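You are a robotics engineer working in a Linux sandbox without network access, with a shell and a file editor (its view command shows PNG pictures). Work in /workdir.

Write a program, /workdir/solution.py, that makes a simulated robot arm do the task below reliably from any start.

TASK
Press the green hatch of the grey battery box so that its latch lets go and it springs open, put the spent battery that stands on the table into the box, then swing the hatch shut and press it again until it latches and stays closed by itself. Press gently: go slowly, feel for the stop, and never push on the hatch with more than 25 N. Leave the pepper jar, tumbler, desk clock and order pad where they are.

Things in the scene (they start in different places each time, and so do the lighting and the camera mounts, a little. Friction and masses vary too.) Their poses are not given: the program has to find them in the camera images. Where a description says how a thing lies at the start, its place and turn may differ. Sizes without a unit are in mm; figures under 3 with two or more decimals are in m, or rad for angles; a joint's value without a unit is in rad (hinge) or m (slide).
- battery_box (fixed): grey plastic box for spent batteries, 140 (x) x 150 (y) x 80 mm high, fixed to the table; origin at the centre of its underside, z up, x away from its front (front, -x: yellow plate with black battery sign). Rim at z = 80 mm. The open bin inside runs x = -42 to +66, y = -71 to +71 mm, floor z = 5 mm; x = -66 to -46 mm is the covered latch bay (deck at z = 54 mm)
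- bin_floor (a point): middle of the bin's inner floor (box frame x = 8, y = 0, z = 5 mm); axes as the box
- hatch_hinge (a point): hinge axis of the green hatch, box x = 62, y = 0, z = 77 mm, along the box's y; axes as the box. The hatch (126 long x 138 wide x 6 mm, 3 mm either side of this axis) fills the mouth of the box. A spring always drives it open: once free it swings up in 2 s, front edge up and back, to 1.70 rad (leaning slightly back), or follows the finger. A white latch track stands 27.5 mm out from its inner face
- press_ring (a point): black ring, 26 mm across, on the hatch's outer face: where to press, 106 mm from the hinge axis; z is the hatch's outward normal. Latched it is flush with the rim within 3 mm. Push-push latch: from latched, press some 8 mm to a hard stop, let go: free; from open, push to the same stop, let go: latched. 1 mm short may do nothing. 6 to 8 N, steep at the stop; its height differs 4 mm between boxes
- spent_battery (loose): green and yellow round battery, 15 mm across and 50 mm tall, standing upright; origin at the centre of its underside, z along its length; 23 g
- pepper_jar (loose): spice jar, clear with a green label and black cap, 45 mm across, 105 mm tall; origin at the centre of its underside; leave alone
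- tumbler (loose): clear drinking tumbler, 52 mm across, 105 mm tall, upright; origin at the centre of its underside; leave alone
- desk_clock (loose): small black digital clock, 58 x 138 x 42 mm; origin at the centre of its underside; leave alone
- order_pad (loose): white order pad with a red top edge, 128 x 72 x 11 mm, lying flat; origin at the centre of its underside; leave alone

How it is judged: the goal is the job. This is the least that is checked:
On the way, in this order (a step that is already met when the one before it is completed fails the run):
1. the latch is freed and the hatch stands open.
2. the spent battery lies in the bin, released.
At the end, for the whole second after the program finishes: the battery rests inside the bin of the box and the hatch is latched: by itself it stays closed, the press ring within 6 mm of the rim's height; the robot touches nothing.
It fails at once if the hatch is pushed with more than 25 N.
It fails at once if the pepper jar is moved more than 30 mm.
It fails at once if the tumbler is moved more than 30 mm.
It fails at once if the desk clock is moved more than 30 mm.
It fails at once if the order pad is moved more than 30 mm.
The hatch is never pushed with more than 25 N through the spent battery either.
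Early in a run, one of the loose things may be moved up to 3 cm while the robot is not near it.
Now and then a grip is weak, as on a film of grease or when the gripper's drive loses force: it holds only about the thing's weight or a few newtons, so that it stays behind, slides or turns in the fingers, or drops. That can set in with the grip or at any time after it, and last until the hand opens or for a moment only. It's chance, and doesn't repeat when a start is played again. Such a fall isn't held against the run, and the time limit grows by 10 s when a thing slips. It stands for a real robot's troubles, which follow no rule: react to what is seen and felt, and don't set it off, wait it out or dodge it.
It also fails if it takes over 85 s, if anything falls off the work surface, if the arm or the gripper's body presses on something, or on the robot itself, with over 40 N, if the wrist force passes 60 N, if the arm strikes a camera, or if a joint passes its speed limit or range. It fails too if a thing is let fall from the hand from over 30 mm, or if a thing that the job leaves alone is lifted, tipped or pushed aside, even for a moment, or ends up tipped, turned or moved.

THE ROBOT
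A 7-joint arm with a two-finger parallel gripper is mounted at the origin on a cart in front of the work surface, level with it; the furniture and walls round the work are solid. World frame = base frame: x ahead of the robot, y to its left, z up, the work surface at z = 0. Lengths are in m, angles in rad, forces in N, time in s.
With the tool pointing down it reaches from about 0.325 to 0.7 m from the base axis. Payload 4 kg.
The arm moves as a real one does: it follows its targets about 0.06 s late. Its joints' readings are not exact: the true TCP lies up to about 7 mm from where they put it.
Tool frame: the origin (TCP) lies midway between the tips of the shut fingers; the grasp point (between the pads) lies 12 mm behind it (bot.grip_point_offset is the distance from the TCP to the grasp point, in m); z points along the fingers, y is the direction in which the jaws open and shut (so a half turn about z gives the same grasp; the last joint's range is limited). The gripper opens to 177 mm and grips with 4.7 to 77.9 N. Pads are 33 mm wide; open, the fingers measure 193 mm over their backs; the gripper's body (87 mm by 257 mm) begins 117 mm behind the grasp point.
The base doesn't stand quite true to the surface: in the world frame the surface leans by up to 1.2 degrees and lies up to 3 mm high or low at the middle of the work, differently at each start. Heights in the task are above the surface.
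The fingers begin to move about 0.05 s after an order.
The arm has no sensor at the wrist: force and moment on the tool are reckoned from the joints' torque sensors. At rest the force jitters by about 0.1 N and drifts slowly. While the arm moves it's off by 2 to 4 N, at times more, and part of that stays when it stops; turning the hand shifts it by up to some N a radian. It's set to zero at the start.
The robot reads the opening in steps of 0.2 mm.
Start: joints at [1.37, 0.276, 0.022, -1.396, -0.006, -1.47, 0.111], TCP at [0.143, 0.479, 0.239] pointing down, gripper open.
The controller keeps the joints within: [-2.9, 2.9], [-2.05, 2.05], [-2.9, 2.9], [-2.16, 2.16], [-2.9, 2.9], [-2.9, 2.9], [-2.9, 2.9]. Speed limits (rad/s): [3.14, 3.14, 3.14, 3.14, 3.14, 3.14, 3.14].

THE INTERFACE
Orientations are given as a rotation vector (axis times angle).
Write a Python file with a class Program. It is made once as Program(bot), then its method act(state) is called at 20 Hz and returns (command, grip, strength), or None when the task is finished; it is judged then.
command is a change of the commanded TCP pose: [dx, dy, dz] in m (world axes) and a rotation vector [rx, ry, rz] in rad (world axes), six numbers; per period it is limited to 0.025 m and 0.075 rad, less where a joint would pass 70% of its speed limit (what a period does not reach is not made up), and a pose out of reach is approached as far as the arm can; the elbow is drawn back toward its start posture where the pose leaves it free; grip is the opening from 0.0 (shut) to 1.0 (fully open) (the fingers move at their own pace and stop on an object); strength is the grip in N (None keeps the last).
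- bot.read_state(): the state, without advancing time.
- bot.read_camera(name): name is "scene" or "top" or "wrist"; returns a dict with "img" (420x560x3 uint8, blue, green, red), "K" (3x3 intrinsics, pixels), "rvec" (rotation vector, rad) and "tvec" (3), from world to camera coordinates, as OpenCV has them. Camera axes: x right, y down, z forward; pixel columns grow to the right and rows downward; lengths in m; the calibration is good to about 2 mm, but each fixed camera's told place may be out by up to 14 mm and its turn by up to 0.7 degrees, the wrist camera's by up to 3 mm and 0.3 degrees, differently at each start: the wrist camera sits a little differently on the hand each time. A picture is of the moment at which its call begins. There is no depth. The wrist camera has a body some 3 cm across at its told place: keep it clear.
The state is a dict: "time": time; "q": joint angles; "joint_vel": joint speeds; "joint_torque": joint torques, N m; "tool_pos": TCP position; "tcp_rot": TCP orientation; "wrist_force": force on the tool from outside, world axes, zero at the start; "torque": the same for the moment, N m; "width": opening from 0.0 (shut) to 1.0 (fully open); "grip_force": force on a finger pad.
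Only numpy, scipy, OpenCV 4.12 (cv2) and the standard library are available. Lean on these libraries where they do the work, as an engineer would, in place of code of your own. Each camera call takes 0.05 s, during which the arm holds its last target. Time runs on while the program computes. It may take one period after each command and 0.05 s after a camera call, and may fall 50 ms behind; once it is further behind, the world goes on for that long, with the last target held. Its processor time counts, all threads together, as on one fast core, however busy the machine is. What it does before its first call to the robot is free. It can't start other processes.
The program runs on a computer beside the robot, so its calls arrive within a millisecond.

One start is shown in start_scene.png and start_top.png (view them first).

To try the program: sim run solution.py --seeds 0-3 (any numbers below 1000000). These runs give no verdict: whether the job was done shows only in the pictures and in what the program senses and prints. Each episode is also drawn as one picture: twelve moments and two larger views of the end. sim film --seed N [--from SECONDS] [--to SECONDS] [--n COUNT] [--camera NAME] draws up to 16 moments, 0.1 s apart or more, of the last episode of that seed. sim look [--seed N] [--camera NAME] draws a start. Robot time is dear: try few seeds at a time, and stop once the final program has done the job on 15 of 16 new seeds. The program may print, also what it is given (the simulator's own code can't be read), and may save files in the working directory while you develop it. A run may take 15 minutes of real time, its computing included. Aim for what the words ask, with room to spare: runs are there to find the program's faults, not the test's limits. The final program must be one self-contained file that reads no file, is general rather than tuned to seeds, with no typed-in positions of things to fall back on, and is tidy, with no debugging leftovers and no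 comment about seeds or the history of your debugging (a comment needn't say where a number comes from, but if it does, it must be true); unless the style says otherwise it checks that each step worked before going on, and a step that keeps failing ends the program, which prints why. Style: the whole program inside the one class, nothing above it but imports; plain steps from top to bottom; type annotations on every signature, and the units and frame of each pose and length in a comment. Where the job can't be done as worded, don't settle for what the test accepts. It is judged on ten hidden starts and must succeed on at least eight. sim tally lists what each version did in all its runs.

View /workdir/start_scene.png

View /workdir/start_top.png

```bash
cd /workdir; ls -la; sim --help; sim run --help; sim look --help; sim film --help; nproc; python3 -V
```

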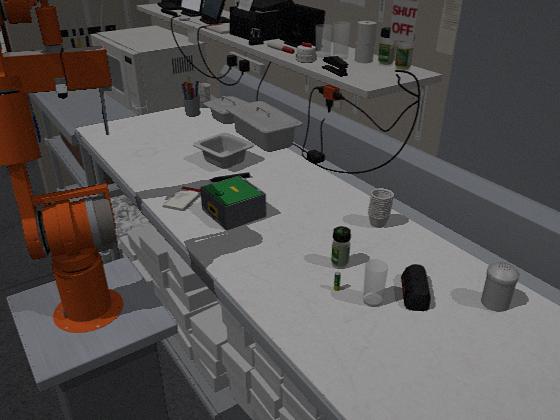

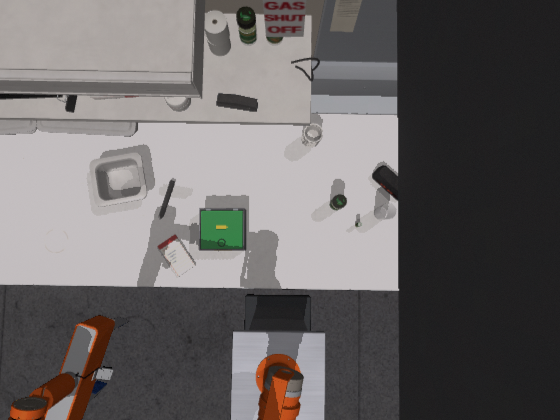

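```text
total 676
drwxr-xr-x  3 agent agent   4096 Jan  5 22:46 .
drwxr-xr-x 23 root  root    4096 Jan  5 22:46 ..
drwxr-xr-x  2 agent agent   4096 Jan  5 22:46 pics
-rw-r--r--  1 agent agent 403203 Jan  1  1970 start_scene.png
-rw-r--r--  1 agent agent 272069 Jan  1  1970 start_top.png
usage: sim [-h] {run,look,film,tally} ...

positional arguments:
  {run,look,film,tally}

options:
  -h, --help            show this help message and exit
usage: sim run [-h] [--seeds SEEDS] [--film] program

positional arguments:
  program

options:
  -h, --help     show this help message and exit
  --seeds SEEDS
  --film
usage: sim look [-h] [--seed SEED] [--camera CAMERA]

options:
  -h, --help       show this help message and exit
  --seed SEED
  --camera CAMERA
usage: sim film [-h] [--seed SEED] [--from START] [--to STOP] [--n N]
                [--camera CAMERA]

options:
  -h, --help       show this help message and exit
  --seed SEED
  --from START
  --to STOP
  --n N
  --camera CAMERA
4
Python 3.13.15
```

```bash
cd /workdir; for s in 0 1 2 3 4 5; do sim look --seed $s --camera top; done; sim look --seed 1 --camera wrist; sim look --seed 1; ls pics; sim tally
```

```text
picture: /workdir/pics/look_1.png
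picture: /workdir/pics/look_2.png
picture: /workdir/pics/look_3.png
picture: /workdir/pics/look_4.png
picture: /workdir/pics/look_5.png
picture: /workdir/pics/look_6.png
picture: /workdir/pics/look_7.png
picture: /workdir/pics/look_8.png
look_1.png
look_2.png
look_3.png
look_4.png
look_5.png
look_6.png
look_7.png
look_8.png
no runs yet
```

```bash
cd /workdir; python3 -c "
import cv2,numpy as np
I=[cv2.imread(f'pics/look_{i}.png') for i in range(1,9)]
print([i.shape for i in I])
I.append(I[0]*0)
cv2.imwrite('m.png',np.vstack([np.hstack(I[i:i+3]) for i in (0,3,6)]))"
```

View /workdir/m.png

```text
[(420, 560, 3), (420, 560, 3), (420, 560, 3), (420, 560, 3), (420, 560, 3), (420, 560, 3), (420, 560, 3), (420, 560, 3)]
```

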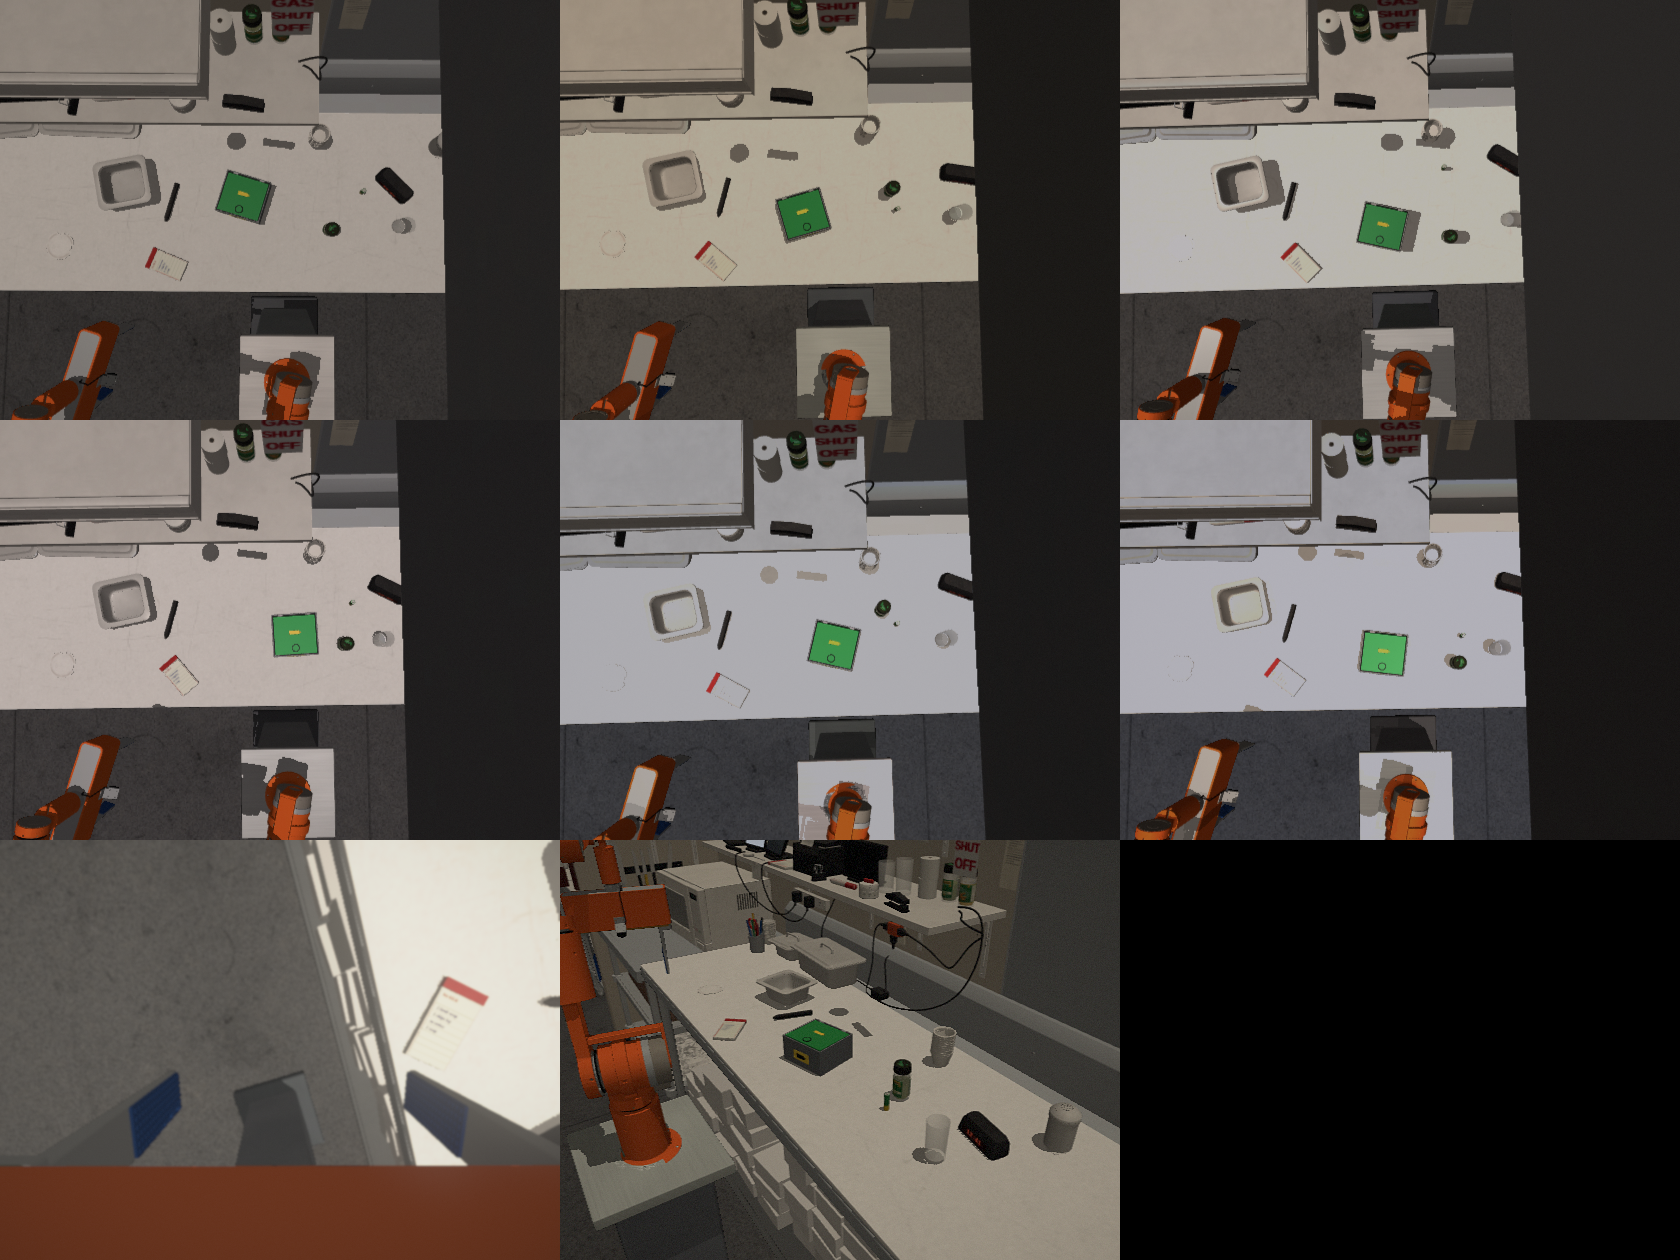

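```bash
cd /workdir; mkdir -p d; cat > probe0.py <<'E'
import numpy as np, pickle, time
class Program:
    def __init__(s,bot): s.bot=bot
    def act(s,st):
        d={n:s.bot.read_camera(n) for n in ('scene','top','wrist')}
        d['st']=st
        pickle.dump(d,open(f'/workdir/d/s_{d["top"]["tvec"][0]:.5f}.pkl','wb'))
        np.set_printoptions(precision=4,suppress=True)
        print(f'{d["top"]["tvec"][0]:.5f}',st, s.bot.grip_point_offset)
        return None
E
time sim run probe0.py --seeds 0-1; ls d; python3 -c "
import pickle,glob,cv2,numpy as np
np.set_printoptions(precision=4,suppress=True)
for f in glob.glob('d/s_*'):
    d=pickle.load(open(f,'rb'))
    Rt=cv2.Rodrigues(np.array(d['st']['tcp_rot']))[0];print(Rt)
    for n in ('scene','top','wrist'):
        c=d[n];R=cv2.Rodrigues(np.array(c['rvec']))[0];p=-R.T@c['tvec'];print(n,c['K'],p,R)
    print(Rt.T@(p-d['st']['tool_pos']),Rt.T@R.T)
"
```

```text
seed 0: ran (1.45 s)
  peaks (forces smoothed over 0.04 s; joint_speed as a share of its limit): {'wrist_N': 0.58, 'joint_speed': 0.0}
  printed:
    0.02982 {'time': 0.0, 'q': array([ 1.3712,  0.2798,  0.0261, -1.3999, -0.004 , -1.4677,  0.1118]), 'joint_vel': array([-0.0024,  0.0033, -0.002 , -0.0037,  0.0021,  0.0056,  0.0004]), 'joint_torque': array([ -0.0718, -21.8211,  -1.0123,  11.5169,  -1.0322,  -0.1235,
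             0.0049]), 'tool_pos': array([0.1397, 0.4794, 0.2349]), 'tcp_rot': array([ 2.5139,  1.8814, -0.0101]), 'wrist_force': array([0., 0., 0.]), 'torque': array([-0.0019, -0.0012, -0.0029]), 'grip_force': 0.0, 'width': 0.9998647125140925} 0.0115
seed 1: ran (1.45 s)
  peaks (forces smoothed over 0.04 s; joint_speed as a share of its limit): {'wrist_N': 0.39, 'joint_speed': 0.0}
  printed:
    0.03031 {'time': 0.0, 'q': array([ 1.3719,  0.2757,  0.0262, -1.4   , -0.004 , -1.4678,  0.111 ]), 'joint_vel': array([-0.0057, -0.0007,  0.0007,  0.0018, -0.0003,  0.0017,  0.0029]), 'joint_torque': array([ -0.4564, -28.3354,  -0.9746,  11.5719,  -1.0483,   0.0668,
             0.0047]), 'tool_pos': array([0.1394, 0.4794, 0.2369]), 'tcp_rot': array([-2.513 , -1.8838,  0.0055]), 'wrist_force': array([0., 0., 0.]), 'torque': array([ 0.0029, -0.0065,  0.0019]), 'grip_force': 0.0, 'width': 0.9998647125140925} 0.0115
2 run
s_0.02982.pkl
s_0.03031.pkl
[[ 0.2819  0.9594 -0.0042]
 [ 0.9594 -0.282  -0.0051]
 [-0.0061 -0.0026 -1.    ]]
scene [[520.8021   0.     287.2518]
 [  0.     520.8021 207.542 ]
 [  0.       0.       1.    ]] [-0.1387 -1.0616  0.7994] [[ 0.8277 -0.5598 -0.0408]
 [-0.3066 -0.39   -0.8683]
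 [ 0.4701  0.7312 -0.4944]]
top [[402.923    0.     279.5913]
 [  0.     402.923  212.3064]
 [  0.       0.       1.    ]] [0.4816 0.0142 1.3929] [[-0.003  -0.9999 -0.0102]
 [-0.9978  0.0037 -0.0663]
 [ 0.0663  0.0099 -0.9977]]
wrist [[293.5182   0.     279.8242]
 [  0.     293.5182 217.8465]
 [  0.       0.       1.    ]] [0.15   0.5541 0.4582] [[ 0.9597 -0.2811 -0.0026]
 [-0.2735 -0.9356  0.2232]
 [-0.0652 -0.2134 -0.9748]]
[ 0.0732 -0.0118 -0.2238] [[ 0.0009 -0.9761 -0.2172]
 [ 1.      0.0009  0.0002]
 [ 0.     -0.2172  0.9761]]
[[ 0.2805  0.9599 -0.0034]
 [ 0.9599 -0.2805 -0.0014]
 [-0.0022 -0.0029 -1.    ]]
scene [[520.8021   0.     287.2518]
 [  0.     520.8021 207.542 ]
 [  0.       0.       1.    ]] [-0.1059 -1.0311  0.8155] [[ 0.8331 -0.5529 -0.017 ]
 [-0.2936 -0.4161 -0.8606]
 [ 0.4688  0.722  -0.509 ]]
top [[402.923    0.     279.5913]
 [  0.     402.923  212.3064]
 [  0.       0.       1.    ]] [0.4939 0.0236 1.3803] [[-0.019  -0.9998  0.0019]
 [-0.9995  0.0189 -0.0263]
 [ 0.0263 -0.0024 -0.9997]]
wrist [[293.5182   0.     279.8242]
 [  0.     293.5182 217.8465]
 [  0.       0.       1.    ]] [0.1494 0.5533 0.4605] [[ 0.9601 -0.2797 -0.0029]
 [-0.2722 -0.9369  0.2194]
 [-0.0641 -0.2098 -0.9756]]
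[ 0.0732 -0.0118 -0.2238] [[ 0.0008 -0.9761 -0.2172]
 [ 1.      0.0008  0.0002]
 [ 0.     -0.2172  0.9761]]

real	0m3.320s
user	0m0.018s
sys	0m0.019s
```

```bash
cd /workdir; sim run probe0.py --seeds 2-13 | grep -E "^seed|time" | cut -c1-20 | paste - - > map.txt; cat map.txt; python3 - <<'E'
import os
m={0:'0.02982',1:'0.03031'}
for l in open('map.txt'):
    t=l.split('\t');m[int(t[0].split()[1][:-1])]=t[1].split()[0]
for k,v in m.items(): os.rename(f'd/s_{v}.pkl',f'd/start{k}.pkl')
import pickle,cv2,numpy as np
D=[pickle.load(open(f'd/start{k}.pkl','rb')) for k in range(14)]
cv2.imwrite('m.png',np.hstack([cv2.resize(D[1][n]['img'],None,fx=2,fy=2,interpolation=cv2.INTER_CUBIC) for n in ('scene','top')]))
I=[cv2.resize(d['scene']['img'][150:340,190:470],None,fx=2,fy=2,interpolation=cv2.INTER_CUBIC) for d in D[2:]]
cv2.imwrite('m2.png',np.vstack([np.hstack(I[i:i+3]) for i in (0,3,6,9)]))
E
```

View /workdir/m.png

View /workdir/m2.png

```text
seed 2: ran (1.45 s)	    0.03472 {'time':
seed 3: ran (1.45 s)	    0.01467 {'time':
seed 4: ran (1.45 s)	    0.03008 {'time':
seed 5: ran (1.45 s)	    0.02584 {'time':
seed 6: ran (1.45 s)	    -0.01286 {'time'
seed 7: ran (1.45 s)	    -0.00407 {'time'
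seed 8: ran (1.45 s)	    0.01630 {'time':
seed 9: ran (1.45 s)	    0.03109 {'time':
seed 10: ran (1.45 s	    0.01435 {'time':
seed 11: ran (1.45 s	    0.01051 {'time':
seed 12: ran (1.45 s	    0.00425 {'time':
seed 13: ran (1.45 s	    0.04156 {'time':
```

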